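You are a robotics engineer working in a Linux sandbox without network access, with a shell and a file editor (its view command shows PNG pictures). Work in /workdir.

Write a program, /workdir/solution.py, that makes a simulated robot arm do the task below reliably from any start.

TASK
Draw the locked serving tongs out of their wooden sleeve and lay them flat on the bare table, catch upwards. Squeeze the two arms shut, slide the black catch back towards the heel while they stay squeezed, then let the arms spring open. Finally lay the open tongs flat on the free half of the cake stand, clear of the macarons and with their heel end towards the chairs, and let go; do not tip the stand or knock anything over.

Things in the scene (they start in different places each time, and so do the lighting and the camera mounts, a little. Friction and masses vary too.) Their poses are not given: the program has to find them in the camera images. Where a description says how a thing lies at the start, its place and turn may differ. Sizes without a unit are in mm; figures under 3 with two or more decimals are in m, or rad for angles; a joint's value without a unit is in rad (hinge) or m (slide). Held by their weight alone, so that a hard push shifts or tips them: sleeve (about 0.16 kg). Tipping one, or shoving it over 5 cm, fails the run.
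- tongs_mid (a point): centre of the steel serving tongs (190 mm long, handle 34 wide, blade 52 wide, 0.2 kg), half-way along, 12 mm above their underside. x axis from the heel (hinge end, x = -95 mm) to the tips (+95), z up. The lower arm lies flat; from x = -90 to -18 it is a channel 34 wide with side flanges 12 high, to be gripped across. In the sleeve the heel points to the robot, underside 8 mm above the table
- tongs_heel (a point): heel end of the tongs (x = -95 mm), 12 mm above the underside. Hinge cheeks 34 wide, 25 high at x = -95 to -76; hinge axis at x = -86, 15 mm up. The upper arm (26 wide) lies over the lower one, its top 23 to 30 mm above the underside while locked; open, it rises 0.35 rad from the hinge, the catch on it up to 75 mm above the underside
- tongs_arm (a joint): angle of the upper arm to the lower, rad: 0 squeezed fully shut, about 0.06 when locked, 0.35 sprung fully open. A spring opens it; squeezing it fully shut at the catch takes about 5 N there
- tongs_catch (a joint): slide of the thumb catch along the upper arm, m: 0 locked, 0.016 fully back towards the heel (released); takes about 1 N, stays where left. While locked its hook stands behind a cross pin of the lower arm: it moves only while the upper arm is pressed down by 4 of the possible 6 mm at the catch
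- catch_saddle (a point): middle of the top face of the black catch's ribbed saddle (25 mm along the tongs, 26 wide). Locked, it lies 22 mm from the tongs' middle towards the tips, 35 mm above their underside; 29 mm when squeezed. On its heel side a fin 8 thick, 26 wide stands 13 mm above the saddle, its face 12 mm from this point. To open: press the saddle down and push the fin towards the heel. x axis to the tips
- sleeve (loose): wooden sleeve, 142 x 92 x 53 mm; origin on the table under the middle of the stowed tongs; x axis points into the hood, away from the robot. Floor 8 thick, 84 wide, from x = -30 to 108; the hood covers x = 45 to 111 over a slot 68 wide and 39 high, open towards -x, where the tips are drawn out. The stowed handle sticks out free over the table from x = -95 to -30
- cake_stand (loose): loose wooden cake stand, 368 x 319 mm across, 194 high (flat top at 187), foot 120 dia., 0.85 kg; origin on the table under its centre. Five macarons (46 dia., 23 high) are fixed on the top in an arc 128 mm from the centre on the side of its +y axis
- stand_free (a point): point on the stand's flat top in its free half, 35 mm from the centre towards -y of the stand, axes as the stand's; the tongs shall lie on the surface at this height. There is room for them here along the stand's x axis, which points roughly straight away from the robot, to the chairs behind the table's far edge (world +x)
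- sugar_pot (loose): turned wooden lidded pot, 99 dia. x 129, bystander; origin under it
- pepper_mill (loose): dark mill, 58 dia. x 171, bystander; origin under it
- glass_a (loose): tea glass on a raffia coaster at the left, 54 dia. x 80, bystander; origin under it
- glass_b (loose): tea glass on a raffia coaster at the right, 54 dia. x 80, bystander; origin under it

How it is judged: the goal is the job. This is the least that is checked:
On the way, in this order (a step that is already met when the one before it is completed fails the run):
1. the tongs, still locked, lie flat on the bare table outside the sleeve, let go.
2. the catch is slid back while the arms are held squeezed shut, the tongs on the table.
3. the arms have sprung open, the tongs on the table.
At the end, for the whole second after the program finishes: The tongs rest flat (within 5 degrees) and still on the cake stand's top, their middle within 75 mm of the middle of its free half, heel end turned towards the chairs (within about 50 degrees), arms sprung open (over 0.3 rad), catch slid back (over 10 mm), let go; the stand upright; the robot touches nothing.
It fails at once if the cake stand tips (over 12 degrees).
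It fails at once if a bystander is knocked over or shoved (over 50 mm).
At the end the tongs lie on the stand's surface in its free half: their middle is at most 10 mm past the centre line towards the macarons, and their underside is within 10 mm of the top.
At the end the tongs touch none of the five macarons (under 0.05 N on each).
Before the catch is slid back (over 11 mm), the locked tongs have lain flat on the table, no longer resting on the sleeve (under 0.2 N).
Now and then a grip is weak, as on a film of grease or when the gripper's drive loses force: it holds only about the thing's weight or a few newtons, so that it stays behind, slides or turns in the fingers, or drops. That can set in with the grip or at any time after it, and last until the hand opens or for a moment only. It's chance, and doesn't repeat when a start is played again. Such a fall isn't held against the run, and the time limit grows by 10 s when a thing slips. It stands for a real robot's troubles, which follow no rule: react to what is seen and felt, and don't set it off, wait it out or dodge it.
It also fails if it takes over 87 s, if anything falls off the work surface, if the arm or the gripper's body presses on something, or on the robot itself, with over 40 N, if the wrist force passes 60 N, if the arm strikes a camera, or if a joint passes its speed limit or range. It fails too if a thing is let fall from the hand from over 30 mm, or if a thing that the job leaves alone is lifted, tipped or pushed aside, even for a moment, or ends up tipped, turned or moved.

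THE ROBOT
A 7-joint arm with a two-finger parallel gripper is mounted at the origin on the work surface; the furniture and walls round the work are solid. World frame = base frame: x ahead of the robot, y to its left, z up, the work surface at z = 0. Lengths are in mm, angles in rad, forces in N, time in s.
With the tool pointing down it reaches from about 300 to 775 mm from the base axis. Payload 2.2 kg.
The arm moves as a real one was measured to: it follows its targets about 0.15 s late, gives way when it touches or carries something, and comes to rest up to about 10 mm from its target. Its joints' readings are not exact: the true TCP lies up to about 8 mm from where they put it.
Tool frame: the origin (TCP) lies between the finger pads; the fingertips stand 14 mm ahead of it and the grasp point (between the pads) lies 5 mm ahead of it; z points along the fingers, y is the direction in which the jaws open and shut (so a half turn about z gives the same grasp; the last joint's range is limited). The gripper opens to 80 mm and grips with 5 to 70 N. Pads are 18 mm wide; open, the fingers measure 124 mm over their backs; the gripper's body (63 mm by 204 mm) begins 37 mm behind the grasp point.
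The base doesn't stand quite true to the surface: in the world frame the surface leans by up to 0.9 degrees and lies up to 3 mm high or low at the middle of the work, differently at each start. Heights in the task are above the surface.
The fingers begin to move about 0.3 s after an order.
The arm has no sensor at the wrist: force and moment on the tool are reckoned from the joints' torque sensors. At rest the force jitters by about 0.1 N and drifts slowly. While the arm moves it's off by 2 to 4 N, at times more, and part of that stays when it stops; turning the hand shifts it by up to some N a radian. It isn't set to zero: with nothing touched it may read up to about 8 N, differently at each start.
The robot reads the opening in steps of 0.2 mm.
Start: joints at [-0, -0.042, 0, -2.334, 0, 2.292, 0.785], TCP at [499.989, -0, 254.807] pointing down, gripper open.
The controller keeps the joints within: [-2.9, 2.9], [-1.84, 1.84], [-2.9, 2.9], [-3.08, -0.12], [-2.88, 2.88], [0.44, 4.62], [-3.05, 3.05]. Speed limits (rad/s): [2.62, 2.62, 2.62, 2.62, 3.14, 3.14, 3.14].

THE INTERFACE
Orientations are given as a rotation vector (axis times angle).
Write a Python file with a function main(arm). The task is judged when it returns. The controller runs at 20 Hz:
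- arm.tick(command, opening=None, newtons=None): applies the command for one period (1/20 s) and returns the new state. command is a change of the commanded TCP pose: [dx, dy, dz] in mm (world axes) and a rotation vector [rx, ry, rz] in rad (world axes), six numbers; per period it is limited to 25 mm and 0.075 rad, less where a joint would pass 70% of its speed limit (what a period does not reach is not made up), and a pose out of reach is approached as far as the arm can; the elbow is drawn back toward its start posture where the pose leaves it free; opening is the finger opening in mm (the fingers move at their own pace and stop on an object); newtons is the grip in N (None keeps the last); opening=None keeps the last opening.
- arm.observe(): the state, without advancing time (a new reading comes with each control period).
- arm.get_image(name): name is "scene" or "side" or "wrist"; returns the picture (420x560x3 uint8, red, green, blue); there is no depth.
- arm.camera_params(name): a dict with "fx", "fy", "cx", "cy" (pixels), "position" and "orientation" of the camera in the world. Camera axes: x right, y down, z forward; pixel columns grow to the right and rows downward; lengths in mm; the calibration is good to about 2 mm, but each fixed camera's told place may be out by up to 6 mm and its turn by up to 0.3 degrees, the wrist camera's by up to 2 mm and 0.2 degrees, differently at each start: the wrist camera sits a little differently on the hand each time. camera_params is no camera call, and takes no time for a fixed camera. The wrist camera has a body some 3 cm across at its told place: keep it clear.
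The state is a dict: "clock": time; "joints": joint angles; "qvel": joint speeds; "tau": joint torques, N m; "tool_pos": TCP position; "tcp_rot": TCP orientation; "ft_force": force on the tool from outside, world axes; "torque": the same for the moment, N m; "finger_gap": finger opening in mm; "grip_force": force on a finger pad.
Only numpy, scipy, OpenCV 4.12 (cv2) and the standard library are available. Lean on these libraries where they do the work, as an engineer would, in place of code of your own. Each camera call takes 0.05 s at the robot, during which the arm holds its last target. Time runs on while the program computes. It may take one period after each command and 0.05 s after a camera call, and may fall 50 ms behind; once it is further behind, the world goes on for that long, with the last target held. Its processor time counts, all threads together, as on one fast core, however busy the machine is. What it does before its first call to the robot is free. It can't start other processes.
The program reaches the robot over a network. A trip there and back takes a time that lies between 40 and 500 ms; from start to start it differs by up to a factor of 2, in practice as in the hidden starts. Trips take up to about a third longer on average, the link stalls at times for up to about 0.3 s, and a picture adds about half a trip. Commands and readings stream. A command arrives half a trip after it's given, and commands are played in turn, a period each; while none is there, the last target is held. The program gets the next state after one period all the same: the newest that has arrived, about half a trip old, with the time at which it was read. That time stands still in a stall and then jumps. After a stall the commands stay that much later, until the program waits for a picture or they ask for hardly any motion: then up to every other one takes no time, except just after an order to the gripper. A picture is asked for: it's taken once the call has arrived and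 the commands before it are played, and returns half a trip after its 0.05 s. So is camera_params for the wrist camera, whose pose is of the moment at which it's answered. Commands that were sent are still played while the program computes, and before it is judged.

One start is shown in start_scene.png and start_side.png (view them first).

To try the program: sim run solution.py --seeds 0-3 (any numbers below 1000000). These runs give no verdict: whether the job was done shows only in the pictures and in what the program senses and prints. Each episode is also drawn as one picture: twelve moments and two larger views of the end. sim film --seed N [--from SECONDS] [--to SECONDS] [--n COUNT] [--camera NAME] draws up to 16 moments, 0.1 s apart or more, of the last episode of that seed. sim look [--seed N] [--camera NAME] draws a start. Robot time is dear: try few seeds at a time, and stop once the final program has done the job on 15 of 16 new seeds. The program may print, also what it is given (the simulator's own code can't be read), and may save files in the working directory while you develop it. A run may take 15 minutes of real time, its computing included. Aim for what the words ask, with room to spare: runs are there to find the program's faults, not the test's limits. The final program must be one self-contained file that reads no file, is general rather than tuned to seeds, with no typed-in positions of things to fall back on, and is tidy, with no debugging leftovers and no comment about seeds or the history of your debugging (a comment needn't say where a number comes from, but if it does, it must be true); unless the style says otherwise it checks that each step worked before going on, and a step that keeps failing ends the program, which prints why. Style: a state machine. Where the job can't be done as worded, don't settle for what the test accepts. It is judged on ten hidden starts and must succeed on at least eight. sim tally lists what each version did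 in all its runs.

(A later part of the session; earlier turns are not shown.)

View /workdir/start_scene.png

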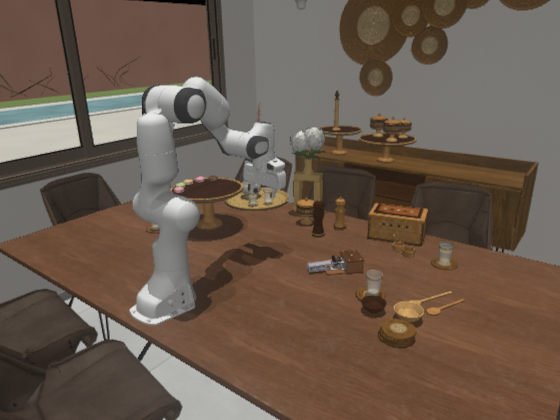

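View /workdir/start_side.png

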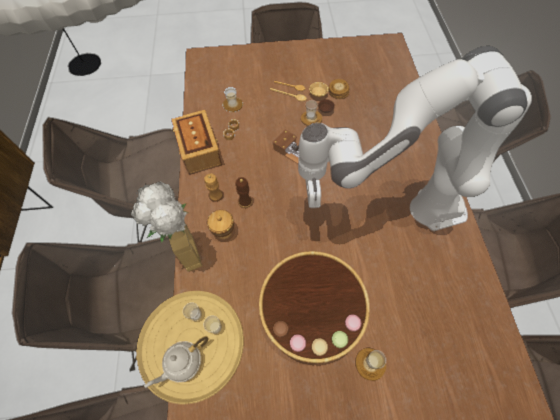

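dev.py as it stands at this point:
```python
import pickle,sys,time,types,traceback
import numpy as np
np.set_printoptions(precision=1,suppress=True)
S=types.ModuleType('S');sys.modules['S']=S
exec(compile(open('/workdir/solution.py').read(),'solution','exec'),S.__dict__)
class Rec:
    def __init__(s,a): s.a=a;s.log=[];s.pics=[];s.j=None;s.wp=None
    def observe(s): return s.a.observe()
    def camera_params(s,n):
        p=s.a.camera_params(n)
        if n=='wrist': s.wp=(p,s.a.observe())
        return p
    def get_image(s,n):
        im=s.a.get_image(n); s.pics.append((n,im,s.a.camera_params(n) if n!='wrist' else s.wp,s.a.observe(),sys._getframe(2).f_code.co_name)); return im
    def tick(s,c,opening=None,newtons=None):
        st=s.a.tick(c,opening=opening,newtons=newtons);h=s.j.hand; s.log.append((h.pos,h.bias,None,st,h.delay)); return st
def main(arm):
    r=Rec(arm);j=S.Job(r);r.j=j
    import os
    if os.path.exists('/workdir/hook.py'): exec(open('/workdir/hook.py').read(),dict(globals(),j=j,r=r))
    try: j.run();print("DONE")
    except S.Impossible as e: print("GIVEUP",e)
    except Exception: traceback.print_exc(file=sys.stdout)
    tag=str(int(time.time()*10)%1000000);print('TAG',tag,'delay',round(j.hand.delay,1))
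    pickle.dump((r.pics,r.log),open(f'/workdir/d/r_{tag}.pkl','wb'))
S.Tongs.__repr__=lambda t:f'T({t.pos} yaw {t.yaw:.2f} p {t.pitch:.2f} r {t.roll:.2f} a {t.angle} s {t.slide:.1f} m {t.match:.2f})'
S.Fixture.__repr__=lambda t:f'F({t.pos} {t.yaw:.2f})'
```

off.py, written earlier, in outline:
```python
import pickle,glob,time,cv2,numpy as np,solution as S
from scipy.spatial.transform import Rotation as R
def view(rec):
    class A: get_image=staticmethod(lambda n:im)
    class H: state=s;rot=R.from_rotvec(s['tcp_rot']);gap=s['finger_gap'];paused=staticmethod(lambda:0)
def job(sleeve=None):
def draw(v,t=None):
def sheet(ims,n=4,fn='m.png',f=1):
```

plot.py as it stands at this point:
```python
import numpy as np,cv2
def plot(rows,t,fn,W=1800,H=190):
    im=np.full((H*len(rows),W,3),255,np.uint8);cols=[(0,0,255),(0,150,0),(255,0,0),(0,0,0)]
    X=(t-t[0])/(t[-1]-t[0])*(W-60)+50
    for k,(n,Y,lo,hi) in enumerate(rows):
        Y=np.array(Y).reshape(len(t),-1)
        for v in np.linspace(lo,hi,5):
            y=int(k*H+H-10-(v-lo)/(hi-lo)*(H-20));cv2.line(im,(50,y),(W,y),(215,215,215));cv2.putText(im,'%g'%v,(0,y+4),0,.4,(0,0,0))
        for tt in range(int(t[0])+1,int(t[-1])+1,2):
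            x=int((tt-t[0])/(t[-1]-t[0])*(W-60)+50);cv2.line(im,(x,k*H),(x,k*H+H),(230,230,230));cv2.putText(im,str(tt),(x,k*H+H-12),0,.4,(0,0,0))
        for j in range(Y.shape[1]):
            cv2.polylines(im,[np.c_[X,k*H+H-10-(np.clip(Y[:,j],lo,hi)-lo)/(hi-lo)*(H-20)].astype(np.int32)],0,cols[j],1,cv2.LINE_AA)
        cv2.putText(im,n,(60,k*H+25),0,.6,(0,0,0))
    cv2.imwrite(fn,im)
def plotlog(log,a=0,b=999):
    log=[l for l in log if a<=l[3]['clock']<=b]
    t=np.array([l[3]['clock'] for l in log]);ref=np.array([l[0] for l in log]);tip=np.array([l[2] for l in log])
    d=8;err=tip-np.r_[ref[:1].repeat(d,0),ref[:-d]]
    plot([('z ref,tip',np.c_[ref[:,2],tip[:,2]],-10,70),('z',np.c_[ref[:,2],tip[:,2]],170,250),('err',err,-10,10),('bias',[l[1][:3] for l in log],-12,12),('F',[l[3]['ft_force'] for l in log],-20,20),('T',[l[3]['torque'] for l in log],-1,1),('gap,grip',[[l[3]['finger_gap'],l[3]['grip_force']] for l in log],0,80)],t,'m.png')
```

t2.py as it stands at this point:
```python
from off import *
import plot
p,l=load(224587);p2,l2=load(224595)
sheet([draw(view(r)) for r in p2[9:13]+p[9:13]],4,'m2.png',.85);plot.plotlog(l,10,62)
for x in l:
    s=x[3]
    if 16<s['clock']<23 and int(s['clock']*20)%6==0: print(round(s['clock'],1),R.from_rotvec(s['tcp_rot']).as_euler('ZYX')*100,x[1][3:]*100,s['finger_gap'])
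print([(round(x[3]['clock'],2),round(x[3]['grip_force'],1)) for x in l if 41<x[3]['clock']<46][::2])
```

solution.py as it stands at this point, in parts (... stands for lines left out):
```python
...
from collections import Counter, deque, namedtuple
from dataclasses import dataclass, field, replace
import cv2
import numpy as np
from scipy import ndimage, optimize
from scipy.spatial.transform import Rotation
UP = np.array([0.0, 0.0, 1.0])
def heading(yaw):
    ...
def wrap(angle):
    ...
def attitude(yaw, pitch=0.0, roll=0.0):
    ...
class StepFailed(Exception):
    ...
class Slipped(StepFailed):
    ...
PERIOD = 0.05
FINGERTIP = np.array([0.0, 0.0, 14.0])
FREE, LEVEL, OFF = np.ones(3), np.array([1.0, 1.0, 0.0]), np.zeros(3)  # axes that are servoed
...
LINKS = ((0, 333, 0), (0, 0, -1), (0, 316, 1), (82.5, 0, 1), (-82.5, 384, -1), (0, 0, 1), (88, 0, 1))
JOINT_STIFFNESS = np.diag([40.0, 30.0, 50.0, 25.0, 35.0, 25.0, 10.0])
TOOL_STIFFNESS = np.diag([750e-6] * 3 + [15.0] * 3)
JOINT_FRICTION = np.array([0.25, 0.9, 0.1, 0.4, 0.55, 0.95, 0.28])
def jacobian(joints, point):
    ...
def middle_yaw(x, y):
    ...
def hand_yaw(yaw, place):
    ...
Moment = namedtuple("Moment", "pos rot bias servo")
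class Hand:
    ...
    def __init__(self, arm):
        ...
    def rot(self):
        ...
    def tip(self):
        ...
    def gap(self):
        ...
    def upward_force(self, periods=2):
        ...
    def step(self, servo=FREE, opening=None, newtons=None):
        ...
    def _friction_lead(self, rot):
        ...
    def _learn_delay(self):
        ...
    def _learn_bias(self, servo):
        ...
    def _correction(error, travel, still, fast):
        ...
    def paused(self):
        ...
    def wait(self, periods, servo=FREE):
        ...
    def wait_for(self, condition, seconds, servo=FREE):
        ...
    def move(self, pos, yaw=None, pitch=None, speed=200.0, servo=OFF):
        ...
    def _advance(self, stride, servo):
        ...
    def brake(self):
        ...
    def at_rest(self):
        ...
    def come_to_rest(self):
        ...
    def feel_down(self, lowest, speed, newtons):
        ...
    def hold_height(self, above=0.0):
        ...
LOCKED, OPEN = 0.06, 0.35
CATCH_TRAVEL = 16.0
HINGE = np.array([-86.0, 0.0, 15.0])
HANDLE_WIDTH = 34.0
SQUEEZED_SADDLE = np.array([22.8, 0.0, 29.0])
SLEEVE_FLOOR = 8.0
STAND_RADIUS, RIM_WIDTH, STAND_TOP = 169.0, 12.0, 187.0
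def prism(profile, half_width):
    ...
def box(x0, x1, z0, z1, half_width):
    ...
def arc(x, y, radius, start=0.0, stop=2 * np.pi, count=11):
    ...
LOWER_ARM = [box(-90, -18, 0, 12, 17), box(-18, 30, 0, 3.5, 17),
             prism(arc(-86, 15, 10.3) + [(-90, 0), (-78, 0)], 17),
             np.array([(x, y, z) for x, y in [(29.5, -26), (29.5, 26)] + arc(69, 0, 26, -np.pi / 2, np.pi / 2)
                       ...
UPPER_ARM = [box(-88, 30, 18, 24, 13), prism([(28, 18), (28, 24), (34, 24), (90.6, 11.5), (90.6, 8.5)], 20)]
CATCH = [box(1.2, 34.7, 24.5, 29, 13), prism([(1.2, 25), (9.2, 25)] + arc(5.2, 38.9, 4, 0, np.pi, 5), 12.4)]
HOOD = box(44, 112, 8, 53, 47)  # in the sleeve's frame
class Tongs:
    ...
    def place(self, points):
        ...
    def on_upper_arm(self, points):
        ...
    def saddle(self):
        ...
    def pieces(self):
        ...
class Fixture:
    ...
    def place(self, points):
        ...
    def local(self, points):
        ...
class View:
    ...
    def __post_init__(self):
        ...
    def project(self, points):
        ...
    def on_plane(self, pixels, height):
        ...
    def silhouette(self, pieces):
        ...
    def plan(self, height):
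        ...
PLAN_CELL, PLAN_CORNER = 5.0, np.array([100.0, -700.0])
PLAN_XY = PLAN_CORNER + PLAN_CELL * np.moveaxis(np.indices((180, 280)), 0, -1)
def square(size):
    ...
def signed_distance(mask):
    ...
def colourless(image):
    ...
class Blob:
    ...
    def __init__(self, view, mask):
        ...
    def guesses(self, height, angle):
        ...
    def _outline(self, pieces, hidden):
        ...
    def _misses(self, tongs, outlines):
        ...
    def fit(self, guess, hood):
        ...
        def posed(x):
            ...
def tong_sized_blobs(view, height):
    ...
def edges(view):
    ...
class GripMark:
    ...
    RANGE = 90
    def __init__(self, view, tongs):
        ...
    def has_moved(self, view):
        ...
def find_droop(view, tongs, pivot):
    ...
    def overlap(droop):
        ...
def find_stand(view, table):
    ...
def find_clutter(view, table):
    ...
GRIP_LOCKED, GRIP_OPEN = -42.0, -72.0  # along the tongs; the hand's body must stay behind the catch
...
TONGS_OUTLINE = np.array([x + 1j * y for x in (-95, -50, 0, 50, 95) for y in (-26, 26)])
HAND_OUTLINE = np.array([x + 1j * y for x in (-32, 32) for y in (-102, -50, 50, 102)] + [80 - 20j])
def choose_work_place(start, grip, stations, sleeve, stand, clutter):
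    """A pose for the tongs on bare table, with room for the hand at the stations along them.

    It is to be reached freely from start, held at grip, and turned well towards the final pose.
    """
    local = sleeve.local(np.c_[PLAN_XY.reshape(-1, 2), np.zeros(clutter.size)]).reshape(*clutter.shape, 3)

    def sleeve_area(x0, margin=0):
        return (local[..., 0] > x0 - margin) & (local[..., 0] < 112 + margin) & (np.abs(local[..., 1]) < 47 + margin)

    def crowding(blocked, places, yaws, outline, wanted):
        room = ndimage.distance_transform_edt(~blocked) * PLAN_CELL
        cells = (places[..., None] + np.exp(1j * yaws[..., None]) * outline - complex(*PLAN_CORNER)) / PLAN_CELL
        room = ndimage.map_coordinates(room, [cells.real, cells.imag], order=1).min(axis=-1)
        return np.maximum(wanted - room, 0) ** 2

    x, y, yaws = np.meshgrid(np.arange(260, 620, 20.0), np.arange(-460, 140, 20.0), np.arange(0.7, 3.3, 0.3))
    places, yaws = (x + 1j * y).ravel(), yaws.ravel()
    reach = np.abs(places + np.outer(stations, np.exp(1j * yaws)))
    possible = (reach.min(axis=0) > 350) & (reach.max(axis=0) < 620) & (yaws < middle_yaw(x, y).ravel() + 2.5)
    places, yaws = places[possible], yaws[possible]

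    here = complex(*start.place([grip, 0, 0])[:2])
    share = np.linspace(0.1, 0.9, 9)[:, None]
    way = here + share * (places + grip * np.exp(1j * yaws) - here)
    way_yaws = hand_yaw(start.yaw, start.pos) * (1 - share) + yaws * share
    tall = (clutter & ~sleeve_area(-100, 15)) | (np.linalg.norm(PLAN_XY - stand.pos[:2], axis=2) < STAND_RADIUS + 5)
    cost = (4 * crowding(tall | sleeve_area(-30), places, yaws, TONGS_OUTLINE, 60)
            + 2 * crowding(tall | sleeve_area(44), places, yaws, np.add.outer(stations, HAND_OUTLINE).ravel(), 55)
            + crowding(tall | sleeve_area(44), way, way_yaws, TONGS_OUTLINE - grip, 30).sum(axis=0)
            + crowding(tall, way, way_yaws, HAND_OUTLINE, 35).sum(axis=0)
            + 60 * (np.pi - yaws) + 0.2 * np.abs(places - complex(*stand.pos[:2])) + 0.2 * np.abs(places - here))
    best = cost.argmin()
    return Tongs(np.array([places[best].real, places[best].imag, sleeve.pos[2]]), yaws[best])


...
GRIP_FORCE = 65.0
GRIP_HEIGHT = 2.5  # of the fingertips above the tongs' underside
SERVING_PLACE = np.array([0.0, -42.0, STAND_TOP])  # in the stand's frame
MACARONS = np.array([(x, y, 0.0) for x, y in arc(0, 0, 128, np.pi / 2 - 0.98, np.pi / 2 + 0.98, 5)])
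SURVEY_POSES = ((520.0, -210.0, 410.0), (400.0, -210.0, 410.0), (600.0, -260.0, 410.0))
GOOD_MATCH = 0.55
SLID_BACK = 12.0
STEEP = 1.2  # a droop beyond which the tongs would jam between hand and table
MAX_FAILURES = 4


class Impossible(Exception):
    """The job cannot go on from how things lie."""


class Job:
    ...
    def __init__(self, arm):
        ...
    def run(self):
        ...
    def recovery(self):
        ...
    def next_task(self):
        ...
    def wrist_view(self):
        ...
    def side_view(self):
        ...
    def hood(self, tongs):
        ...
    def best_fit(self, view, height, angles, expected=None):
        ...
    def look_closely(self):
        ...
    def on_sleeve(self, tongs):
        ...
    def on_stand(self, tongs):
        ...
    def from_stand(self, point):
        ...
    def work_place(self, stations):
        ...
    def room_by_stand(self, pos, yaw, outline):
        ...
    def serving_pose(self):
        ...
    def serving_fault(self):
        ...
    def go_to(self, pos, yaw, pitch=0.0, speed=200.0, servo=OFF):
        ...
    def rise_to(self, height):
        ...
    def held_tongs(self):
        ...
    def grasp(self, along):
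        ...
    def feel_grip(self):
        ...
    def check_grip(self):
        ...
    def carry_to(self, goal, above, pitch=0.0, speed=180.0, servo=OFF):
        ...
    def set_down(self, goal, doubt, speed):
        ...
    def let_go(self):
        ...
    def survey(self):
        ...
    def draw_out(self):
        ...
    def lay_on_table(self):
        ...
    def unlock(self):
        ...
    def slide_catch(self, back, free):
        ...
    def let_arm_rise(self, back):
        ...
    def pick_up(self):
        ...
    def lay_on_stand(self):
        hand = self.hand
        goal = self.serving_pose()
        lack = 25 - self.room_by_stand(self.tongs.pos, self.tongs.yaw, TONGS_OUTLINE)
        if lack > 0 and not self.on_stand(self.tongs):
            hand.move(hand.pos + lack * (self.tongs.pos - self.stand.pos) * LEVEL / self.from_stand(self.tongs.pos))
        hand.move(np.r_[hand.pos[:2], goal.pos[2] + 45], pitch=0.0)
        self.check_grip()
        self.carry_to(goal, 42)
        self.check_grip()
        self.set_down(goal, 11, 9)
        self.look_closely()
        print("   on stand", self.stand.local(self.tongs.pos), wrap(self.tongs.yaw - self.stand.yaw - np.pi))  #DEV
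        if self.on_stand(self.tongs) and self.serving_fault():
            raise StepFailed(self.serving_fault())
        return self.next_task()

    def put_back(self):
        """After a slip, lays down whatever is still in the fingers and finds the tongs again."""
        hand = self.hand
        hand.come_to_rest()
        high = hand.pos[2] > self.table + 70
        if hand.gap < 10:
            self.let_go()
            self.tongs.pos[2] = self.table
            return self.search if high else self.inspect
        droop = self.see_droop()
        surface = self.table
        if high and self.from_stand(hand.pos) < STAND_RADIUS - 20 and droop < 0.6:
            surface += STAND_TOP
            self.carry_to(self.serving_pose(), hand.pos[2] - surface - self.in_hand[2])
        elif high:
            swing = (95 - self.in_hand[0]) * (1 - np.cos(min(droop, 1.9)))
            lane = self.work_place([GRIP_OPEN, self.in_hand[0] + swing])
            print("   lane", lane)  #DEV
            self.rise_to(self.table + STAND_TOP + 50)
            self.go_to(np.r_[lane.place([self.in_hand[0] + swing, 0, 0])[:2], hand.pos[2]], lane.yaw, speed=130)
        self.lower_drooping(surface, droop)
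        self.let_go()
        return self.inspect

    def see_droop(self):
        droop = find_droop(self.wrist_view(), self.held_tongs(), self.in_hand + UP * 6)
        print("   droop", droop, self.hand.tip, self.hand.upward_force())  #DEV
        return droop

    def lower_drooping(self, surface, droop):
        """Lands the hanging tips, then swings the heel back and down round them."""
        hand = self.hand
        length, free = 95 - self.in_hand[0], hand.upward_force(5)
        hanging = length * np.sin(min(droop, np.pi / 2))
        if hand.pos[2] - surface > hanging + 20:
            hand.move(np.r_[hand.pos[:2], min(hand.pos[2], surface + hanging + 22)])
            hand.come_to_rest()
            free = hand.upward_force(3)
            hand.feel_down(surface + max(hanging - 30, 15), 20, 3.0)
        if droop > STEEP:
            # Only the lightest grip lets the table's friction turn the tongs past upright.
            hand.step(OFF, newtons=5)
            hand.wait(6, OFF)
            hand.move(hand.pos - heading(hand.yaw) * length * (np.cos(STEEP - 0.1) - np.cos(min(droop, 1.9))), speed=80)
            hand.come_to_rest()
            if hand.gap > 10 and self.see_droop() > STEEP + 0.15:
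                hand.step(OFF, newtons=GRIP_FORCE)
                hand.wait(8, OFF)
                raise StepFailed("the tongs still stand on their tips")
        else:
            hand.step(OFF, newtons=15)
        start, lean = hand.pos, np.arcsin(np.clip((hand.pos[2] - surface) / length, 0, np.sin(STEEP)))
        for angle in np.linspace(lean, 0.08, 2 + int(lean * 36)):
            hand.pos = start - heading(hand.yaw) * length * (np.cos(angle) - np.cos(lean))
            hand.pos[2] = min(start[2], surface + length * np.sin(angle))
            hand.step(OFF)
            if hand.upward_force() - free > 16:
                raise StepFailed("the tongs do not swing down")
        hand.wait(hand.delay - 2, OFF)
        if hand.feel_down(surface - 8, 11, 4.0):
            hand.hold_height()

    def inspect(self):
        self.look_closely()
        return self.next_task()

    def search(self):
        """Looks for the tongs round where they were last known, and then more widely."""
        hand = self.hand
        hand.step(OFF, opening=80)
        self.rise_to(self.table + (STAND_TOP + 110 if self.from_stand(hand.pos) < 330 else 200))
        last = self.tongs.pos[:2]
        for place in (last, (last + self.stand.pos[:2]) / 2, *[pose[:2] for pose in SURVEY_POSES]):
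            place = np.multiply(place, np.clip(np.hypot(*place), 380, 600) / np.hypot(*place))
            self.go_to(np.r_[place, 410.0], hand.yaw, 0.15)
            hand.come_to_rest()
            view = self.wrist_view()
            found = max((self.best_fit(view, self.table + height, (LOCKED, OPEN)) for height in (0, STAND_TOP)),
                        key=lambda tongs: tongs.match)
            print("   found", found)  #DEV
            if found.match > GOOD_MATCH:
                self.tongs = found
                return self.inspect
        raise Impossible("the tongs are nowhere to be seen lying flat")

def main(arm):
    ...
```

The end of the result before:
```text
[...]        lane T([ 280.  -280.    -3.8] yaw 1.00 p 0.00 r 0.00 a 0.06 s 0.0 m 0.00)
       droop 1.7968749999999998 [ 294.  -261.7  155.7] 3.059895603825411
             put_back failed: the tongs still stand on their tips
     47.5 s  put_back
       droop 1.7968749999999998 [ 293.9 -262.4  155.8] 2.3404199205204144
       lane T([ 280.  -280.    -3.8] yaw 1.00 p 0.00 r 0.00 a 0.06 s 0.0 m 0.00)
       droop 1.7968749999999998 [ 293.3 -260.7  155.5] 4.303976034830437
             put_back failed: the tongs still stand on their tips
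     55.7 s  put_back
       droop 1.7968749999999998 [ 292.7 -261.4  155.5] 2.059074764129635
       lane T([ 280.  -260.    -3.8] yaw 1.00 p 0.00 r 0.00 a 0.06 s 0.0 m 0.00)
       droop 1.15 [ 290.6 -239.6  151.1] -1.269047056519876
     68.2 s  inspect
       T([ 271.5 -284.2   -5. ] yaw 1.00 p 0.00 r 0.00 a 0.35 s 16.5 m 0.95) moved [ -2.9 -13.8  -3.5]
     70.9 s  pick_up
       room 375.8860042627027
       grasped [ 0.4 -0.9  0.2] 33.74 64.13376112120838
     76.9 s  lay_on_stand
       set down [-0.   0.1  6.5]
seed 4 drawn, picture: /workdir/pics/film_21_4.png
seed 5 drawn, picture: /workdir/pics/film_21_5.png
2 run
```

```bash
cd /workdir; python3 - <<'E'
s=open('solution.py').read()
def rep(a,b):
    global s
    assert s.count(a)==1,(s.count(a),a)
    s=s.replace(a,b)
i=s.index('        elif high:\n');j=s.index('    def inspect(self):')
s=s[:i]+'''        elif high:
            start = self.in_hand[0] + (95 - self.in_hand[0]) * (1 - np.cos(min(droop, STEEP)))
            lane = self.work_place([GRIP_OPEN, start + 60 * (droop > STEEP)])
            print("   lane", lane)  #DEV
            self.rise_to(self.table + STAND_TOP + 50)
            self.go_to(np.r_[lane.place([start, 0, 0])[:2], hand.pos[2]], lane.yaw, speed=150)
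        self.land_tips(surface, droop)
        if droop > STEEP:
            self.regrip_standing()
            droop = self.see_droop()
            if droop > STEEP + 0.1:
                raise StepFailed("the tongs still hang upright")
            self.land_tips(surface, droop)
        self.swing_down(surface)
        self.let_go()
        return self.inspect

    def see_droop(self):
        """How far the held tongs point below the horizontal."""
        tongs = self.held_tongs()
        droop = find_droop(self.wrist_view(), tongs, self.in_hand + UP * 6) - tongs.pitch
        print("   droop", droop, self.hand.tip, self.hand.upward_force())  #DEV
        return droop

    def land_tips(self, surface, droop):
        hand = self.hand
        hanging = (95 - self.in_hand[0]) * np.sin(min(droop, np.pi / 2))
        if hand.pos[2] - surface < hanging + 20 and droop < STEEP:
            return
        hand.move(np.r_[hand.pos[:2], min(hand.pos[2], surface + hanging + (18 if droop > STEEP else 12))])
        if droop > STEEP:
            hand.come_to_rest()
            if hand.feel_down(surface + hanging - 35, 16, 3.0):
                hand.hold_height(-2)

    def regrip_standing(self):
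        """Takes a new grip on tongs that stand on their tips, from which they can be leant back."""
        hand = self.hand
        hand.step(OFF, newtons=5)
        hand.move(hand.pos, pitch=-0.45)
        hand.step(OFF, opening=HANDLE_WIDTH + 6)
        hand.wait_for(lambda: hand.gap > HANDLE_WIDTH + 3, 1.2, OFF)
        hand.step(OFF, opening=0, newtons=GRIP_FORCE)
        if not hand.wait_for(lambda: hand.state["grip_force"] > 0.7 * GRIP_FORCE, 1.5, OFF) or hand.gap < 10:
            raise StepFailed("the standing tongs were not gripped")
        hand.move(hand.pos + UP * 14)
        hand.move(hand.pos - UP * 8, pitch=0.35)
        hand.come_to_rest()

    def swing_down(self, surface):
        """With a light grip, swings the heel back and down round the tips."""
        hand = self.hand
        length, free = 95 - self.in_hand[0], hand.upward_force(5)
        hand.step(OFF, newtons=10)
        start, pitch = hand.pos, hand.pitch
        lean = np.arcsin(np.clip((start[2] - surface) / length, 0.08, np.sin(STEEP)))
        for share in np.linspace(1, 0, 2 + int(lean * 36)):
            angle = 0.08 + share * (lean - 0.08)
            hand.pos = start - heading(hand.yaw) * length * (np.cos(angle) - np.cos(lean))
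            hand.pos[2] = start[2] + share * 0 + (1 - share) * 0
            hand.pos[2] = surface + (start[2] - surface) * np.sin(angle) / np.sin(lean)
            hand.pitch = pitch * share
            hand.step(OFF)
            if hand.upward_force() - free > 16:
                hand.step(OFF, newtons=GRIP_FORCE)
                raise StepFailed("the tongs do not swing down")
        hand.wait(hand.delay - 2, OFF)
        if hand.feel_down(surface - 8, 11, 4.0):
            hand.hold_height()

'''.replace("            hand.pos[2] = start[2] + share * 0 + (1 - share) * 0\n","")+s[j:]
open('solution.py','w').write(s)
E
sim run dev.py --seeds 4-5 | grep -v -e closer -e slid -e "mark 0.9" | awk '/seed|peaks/{print} /INJECT/{p=1} /^seed/{p=0} p'
```

```text
seed 4: ran (85.78 s, 0.34 s of it while the program computed)
  peaks (forces smoothed over 0.04 s; joint_speed as a share of its limit): {'wrist_N': 16.35, 'joint_speed': 0.52}
      INJECT moment [ 518.9 -119.7  235.2]
             lay_on_stand failed: the grip has no force
     44.2 s  put_back
       droop 2.1496594729456833 [598.1 -23.8 229.7] -3.1273855363198004
       lane T([ 280.  -400.     3.3] yaw 0.70 p 0.00 r 0.00 a 0.06 s 0.0 m 0.00)
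             put_back failed: the standing tongs were not gripped
     55.0 s  put_back
     56.5 s  search
       found T([ 252.3 -424.1    0.2] yaw 0.54 p 0.00 r 0.00 a 0.06 s -0.5 m 0.15)
       found T([0. 0. 0.] yaw 0.00 p 0.00 r 0.00 a 0.06 s 0.0 m 0.00)
       found T([0. 0. 0.] yaw 0.00 p 0.00 r 0.00 a 0.06 s 0.0 m 0.00)
       found T([ 240.6 -477.8    4.4] yaw 4.15 p 0.00 r 0.00 a 0.35 s 16.2 m 0.61)
     66.4 s  inspect
       T([ 240.6 -477.8    4.4] yaw 4.15 p 0.00 r 0.00 a 0.35 s 16.2 m 0.00) moved [0. 0. 0.]
             inspect failed: the tongs are not seen lying flat where they should
     71.6 s  search
       found T([0. 0. 0.] yaw 0.00 p 0.00 r 0.00 a 0.06 s 0.0 m 0.00)
       found T([0. 0. 0.] yaw 0.00 p 0.00 r 0.00 a 0.06 s 0.0 m 0.00)
       found T([0. 0. 0.] yaw 0.00 p 0.00 r 0.00 a 0.06 s 0.0 m 0.00)
       found T([0. 0. 0.] yaw 0.00 p 0.00 r 0.00 a 0.06 s 0.0 m 0.00)
       found T([0. 0. 0.] yaw 0.00 p 0.00 r 0.00 a 0.06 s 0.0 m 0.00)
    GIVEUP the tongs are nowhere to be seen lying flat
    TAG 233276 delay 10.6
seed 5: ran (71.16 s, 0.12 s of it while the program computed)
  peaks (forces smoothed over 0.04 s; joint_speed as a share of its limit): {'wrist_N': 17.83, 'joint_speed': 0.69}
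      INJECT moment [ 314.1 -391.5  132.5]
             lay_on_stand failed: the grip has no force
     38.1 s  put_back
       droop 1.9473070640789265 [ 313.3 -394.8  230. ] -4.211646697921238
       lane T([ 380.  -240.    -3.8] yaw 2.20 p 0.00 r 0.00 a 0.06 s 0.0 m 0.00)
       droop 1.1008253565356754 [ 363.5 -216.7  160.4] -4.134923643894395
     51.2 s  inspect
       T([ 381.  -235.4   -0.8] yaw 2.19 p 0.00 r 0.00 a 0.35 s 14.5 m 0.84) moved [  2.2   3.1 -14.1]
     53.9 s  pick_up
       room 220.00190302834278
       grasped [-0.2  0.5  1.1] 33.499 64.98358412703965
     59.8 s  lay_on_stand
       set down [ 0.8  0.4 11.7]
       T([577.5 127.6 189. ] yaw 2.79 p 0.00 r 0.00 a 0.35 s 14.9 m 0.92) moved [ 2.1 -1.  -5.9]
       on stand [  2.9 -41.1 192.8] 0.1585508070489965
    DONE
    TAG 233255 delay 9.2
seed 4 drawn, picture: /workdir/pics/film_23_4.png
seed 5 drawn, picture: /workdir/pics/film_23_5.png
```

```bash
cd /workdir; sim film --seed 4 --from 50.5 --to 56 --n 16 --camera wrist; cat > t2.py <<'E'
from off import *
import plot
p,l=load(233276);plot.plotlog(l,43,58)
sheet([draw(view(r)) for r in p[-12:]],4,'m2.png',.7)
p,l=load(233255)
for x in l:
    s=x[3]
    if 64<s['clock']<69: print(round(s['clock'],2),x[0][2].round(1),x[2][2].round(1),s['ft_force'])
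E
python3 t2.py | awk 'NR%2'
```

View /workdir/pics/part_5_4.png

View /workdir/m2.png

```text
picture: /workdir/pics/part_5_4.png
64.31 228.7 226.5 [ 0.2 -9.3 -2.4]
64.41 226.8 226.7 [ 0.4 -9.2 -2.6]
64.52 221.9 226.7 [ 0.4 -9.1 -2.5]
64.62 214.8 226.6 [ 0.3 -8.7 -2.2]
64.72 207.7 225.7 [ 0.8 -8.1 -1.3]
64.79 202.7 223.2 [ 1.3 -8.8 -1. ]
64.92 200.8 215.1 [ 2.  -8.8 -0.8]
65.01 200.8 207.5 [ 1.6 -8.1 -0.7]
65.12 200.8 200.4 [ 2.8 -9.1 -1.7]
65.21 200.8 197.6 [ 3.  -9.2 -1.1]
65.32 200.8 197.0 [ 3.2 -9.3 -0.8]
65.41 200.3 197.1 [ 3.4 -9.3 -1.3]
65.51 199.4 197.0 [ 3.  -9.9 -1.9]
65.57 198.5 197.0 [ 2.6 -9.7 -1.5]
65.69 197.6 196.9 [ 2.1 -9.7 -1.7]
65.82 196.7 196.8 [ 2.4 -9.7 -1.9]
65.92 195.8 196.5 [ 2.1 -9.6 -1.4]
66.02 194.9 195.9 [ 2.3 -9.3 -1.1]
66.11 194.0 195.6 [ 1.8 -9.4  1.1]
66.22 193.1 195.5 [ 1.4 -9.6  2. ]
66.3 192.2 195.5 [ 1.5 -9.6  2.8]
66.41 195.5 195.4 [ 1.1 -9.6  3.5]
66.52 195.5 195.3 [ 0.7 -9.5  4.7]
66.59 195.5 195.3 [ 0.4 -9.7  5.3]
66.7 195.5 195.7 [ 2.3 -9.3 -0.8]
66.81 195.5 195.6 [ 1.9 -9.1 -0.9]
66.92 195.5 195.7 [ 2.1 -9.  -0.3]
66.99 195.5 195.8 [ 2.  -9.  -0.2]
67.09 195.5 195.8 [ 2.1 -9.3 -0.3]
67.18 195.7 195.7 [ 1.9 -9.3 -0.2]
67.29 200.7 195.7 [ 1.9 -9.3 -0.2]
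67.4 214.2 195.7 [ 2.  -9.3 -0.2]
67.5 234.6 195.7 [ 1.9 -9.2 -0.3]
67.57 256.5 196.0 [ 1.9 -9.1 -0.3]
67.68 274.0 200.3 [ 1.7 -8.9 -2.2]
67.82 283.2 219.6 [  2.  -11.   -1.5]
67.91 284.9 241.4 [ 2.8 -9.7 -1. ]
68.02 285.9 266.4 [  1.9 -10.3  -0.4]
68.12 291.4 282.4 [ 1.8 -9.6 -0.5]
68.22 302.7 288.8 [  2.  -10.   -0.5]
68.31 318.6 288.4 [  1.9 -10.2  -0.6]
68.42 336.2 287.9 [  1.6 -10.9  -0.6]
68.51 352.1 290.6 [  0.9 -10.6  -2.4]
68.62 363.4 302.7 [  2.7 -10.6  -2.9]
68.67 368.9 311.6 [  2.7 -10.9  -0.9]
68.82 369.9 344.1 [ 3.1 -9.3  0.2]
68.89 369.9 358.4 [ 1.6 -9.7  0.6]
68.91 369.9 361.1 [ 1.2 -9.6  1.1]
```

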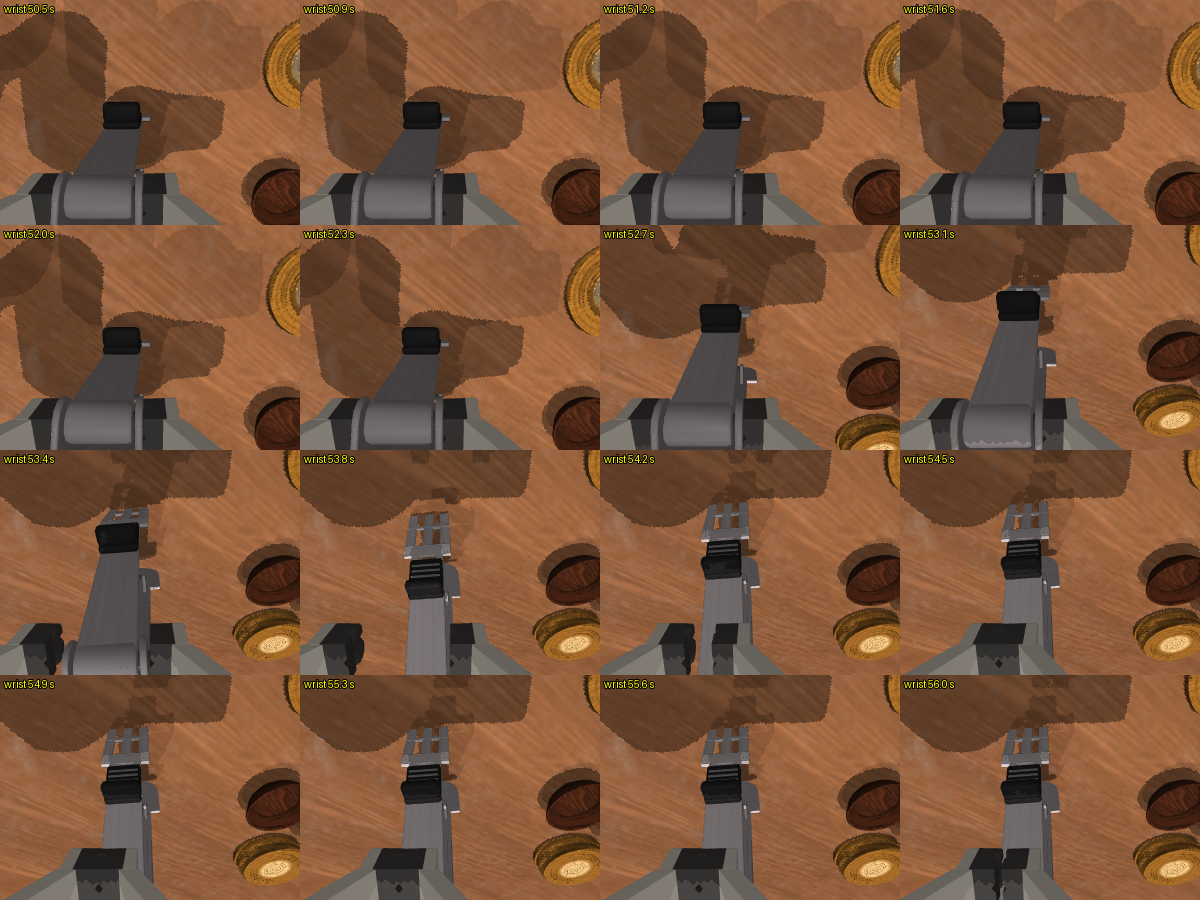

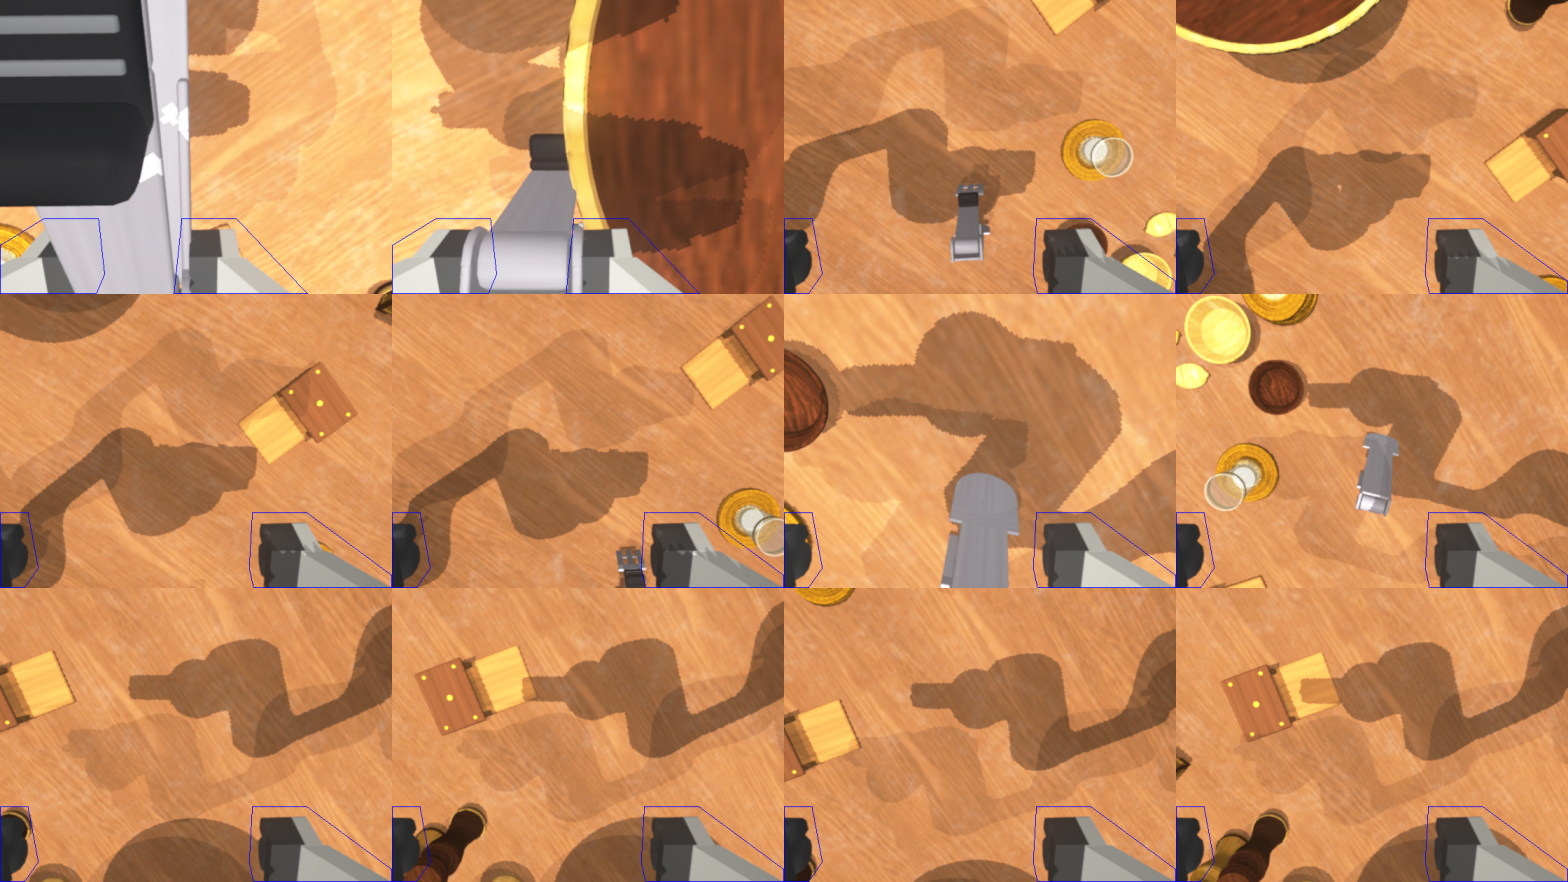

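```bash
cd /workdir; python3 - <<'E'
s=open('solution.py').read()
def rep(a,b):
    global s
    assert s.count(a)==1,(s.count(a),a)
    s=s.replace(a,b)
i=s.index('        elif high:\n');j=s.index('    def see_droop(self):')
s=s[:i]+'''        elif high:
            start = self.in_hand[0] + (95 - self.in_hand[0]) * (1 - np.cos(min(droop, STEEP)))
            lane = self.work_place([GRIP_OPEN, start + 60 * (droop > STEEP)])
            print("   lane", lane)  #DEV
            pitch = np.clip(hand.pitch + droop - STEEP + 0.15, 0, 1.0)
            self.rise_to(self.table + STAND_TOP + 50)
            self.go_to(np.r_[lane.place([start, 0, 0])[:2], hand.pos[2]], lane.yaw, pitch, speed=150)
            hand.come_to_rest()
            droop = self.see_droop()
        if droop > STEEP + 0.1:
            self.regrip_standing(surface, droop)
            droop = self.see_droop()
            if droop > STEEP + 0.1:
                raise StepFailed("the tongs still hang upright")
        self.swing_down(surface, droop)
        self.let_go()
        return self.inspect

'''+s[j:]
i=s.index('    def land_tips(');j=s.index('        hand.step(OFF, newtons=10)')
s=s[:i]+'''    def regrip_standing(self, surface, droop):
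        """Stands freely hanging tongs on both tips and takes a new grip, with which they can be leant back."""
        hand = self.hand
        hanging = surface + 95 - self.in_hand[0]
        hand.move(np.r_[hand.pos[:2], hanging + 18], pitch=max(hand.pitch - max(STANDING - droop, 0), -0.2))
        hand.come_to_rest()
        if hand.feel_down(hanging - 35, 16, 3.0):
            hand.hold_height(-4)
        hand.step(OFF, newtons=5)
        hand.move(hand.pos, pitch=-0.4)
        hand.step(OFF, opening=HANDLE_WIDTH + 4)
        hand.wait_for(lambda: hand.gap > HANDLE_WIDTH + 1.5, 1.2, OFF)
        hand.step(OFF, opening=0, newtons=GRIP_FORCE)
        if not hand.wait_for(lambda: hand.state["grip_force"] > 0.7 * GRIP_FORCE, 1.5, OFF) or hand.gap < 10:
            raise StepFailed("the standing tongs were not gripped")
        hand.move(hand.pos + UP * 16)
        hand.move(hand.pos, pitch=0.4)
        hand.come_to_rest()

    def swing_down(self, surface, droop):
        """Lands the drooping tips and, with a light grip, swings the heel back and down round them."""
        hand = self.hand
        length, free = 95 - self.in_hand[0], hand.upward_force(5)
        hand.move(np.r_[hand.pos[:2], min(hand.pos[2], surface + length * np.sin(droop) + 8)], speed=80)
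'''+s[j:]
rep("MAX_FAILURES = 4","STANDING = 1.8  # the droop at which open tongs stand on both tips\nMAX_FAILURES = 4")
rep("self.set_down(goal, 11, 9)","self.set_down(goal, 17, 10)")
rep("    possible = (reach.min(axis=0) > 350) & (reach.max(axis=0) < 620) & (yaws < middle_yaw(x, y).ravel() + 2.5)\n",
"    turn = yaws - middle_yaw(x, y).ravel()\n    possible = (reach.min(axis=0) > 350) & (reach.max(axis=0) < 620) & (turn > 0.7) & (turn < 2.5)\n")
open('solution.py','w').write(s)
E
echo '{"6461":["lay_on_stand",42,"moment"],"6080":["lay_on_stand",14,"weak"]}' > faults.json
sim run dev.py --seeds 3-4 | grep -v -e closer -e slid -e "mark 0.9" | awk '/^seed|peaks/{print} /INJECT/{p=1} /^seed/{p=0} p'
```

```text
seed 3: ran (78.24 s, 0.12 s of it while the program computed)
  peaks (forces smoothed over 0.04 s; joint_speed as a share of its limit): {'wrist_N': 19.92, 'joint_speed': 0.61}
      INJECT weak [ 420.9 -192.   156.2]
             lay_on_stand failed: the grip has no force
     40.4 s  put_back
       droop 1.72793610583195 [ 421.2 -195.2  228.6] -2.298862610423262
       lane T([ 440.  -140.    -2.1] yaw 2.80 p 0.00 r 0.00 a 0.06 s 0.0 m 0.00)
       droop 1.5583129476111068 [ 411.9 -134.   222.8] -2.266005108957971
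       droop 1.0379670118320008 [ 411.8 -127.5  173.1] -2.000082287781559
     56.6 s  inspect
       T([ 425.3 -133.2   -4. ] yaw 2.80 p 0.00 r 0.00 a 0.35 s 14.8 m 0.91) moved [-6.4  1.9 -0.7]
     59.1 s  pick_up
       room 163.6202304256925
       grasped [ 0.8 -0.1 -0.1] 33.499 64.99488160712644
     65.3 s  lay_on_stand
       set down [-0.1 -0.1  4. ]
       T([571.9 232.4 188. ] yaw -3.00 p 0.00 r 0.00 a 0.35 s 14.0 m 0.86) moved [ 1.  -1.  -0.9]
       on stand [  0.7 -43.1 190.2] -0.007069144619563872
    DONE
    TAG 234698 delay 11.4
seed 4: ran (93.67 s, 0.14 s of it while the program computed)
  peaks (forces smoothed over 0.04 s; joint_speed as a share of its limit): {'wrist_N': 16.35, 'joint_speed': 0.37}
      INJECT moment [ 518.9 -119.7  235.2]
             lay_on_stand failed: the grip has no force
     44.2 s  put_back
       droop 2.1496594729456833 [598.1 -23.8 229.7] -3.1273855363198004
       lane T([ 280.  -400.     3.3] yaw 0.70 p 0.00 r 0.00 a 0.06 s 0.0 m 0.00)
       droop 1.1478042542846327 [ 306.8 -377.8  229.3] -6.073592445577161
     55.8 s  inspect
       T([ 291.2 -399.7    6.8] yaw 0.70 p 0.00 r 0.00 a 0.35 s 14.7 m 0.91) moved [ 9.4  1.6 -3.7]
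     58.7 s  pick_up
       room 480.0293321601855
       grasped [ 0.5 -0.6  0.5] 33.74 64.34561823321218
       mark 0.56 [  4 -33]
             pick_up failed: the tongs have shifted in the fingers
     65.4 s  put_back
       droop 0.13950537494993814 [ 239.1 -450.3   29. ] -2.8900918213186357
     69.4 s  inspect
       T([ 294.  -405.3    7.4] yaw 0.70 p 0.00 r 0.00 a 0.35 s 14.6 m 0.90) moved [ 3.4 -3.9 -0.6]
     72.3 s  pick_up
       room 483.7135427581426
       grasped [ 0.3 -0.5 -0. ] 33.74 64.35055528286767
     78.8 s  lay_on_stand
       set down [0.2 0.5 0.6]
       T([617.3 112.3 188.9] yaw 2.87 p 0.00 r 0.00 a 0.35 s 15.8 m 0.92) moved [-0.4 -3.1 -1.9]
       on stand [  0.6 -44.6 185.6] 0.030796099120015796
    DONE
    TAG 234803 delay 12.4
seed 3 drawn, picture: /workdir/pics/film_25_3.png
seed 4 drawn, picture: /workdir/pics/film_25_4.png
```

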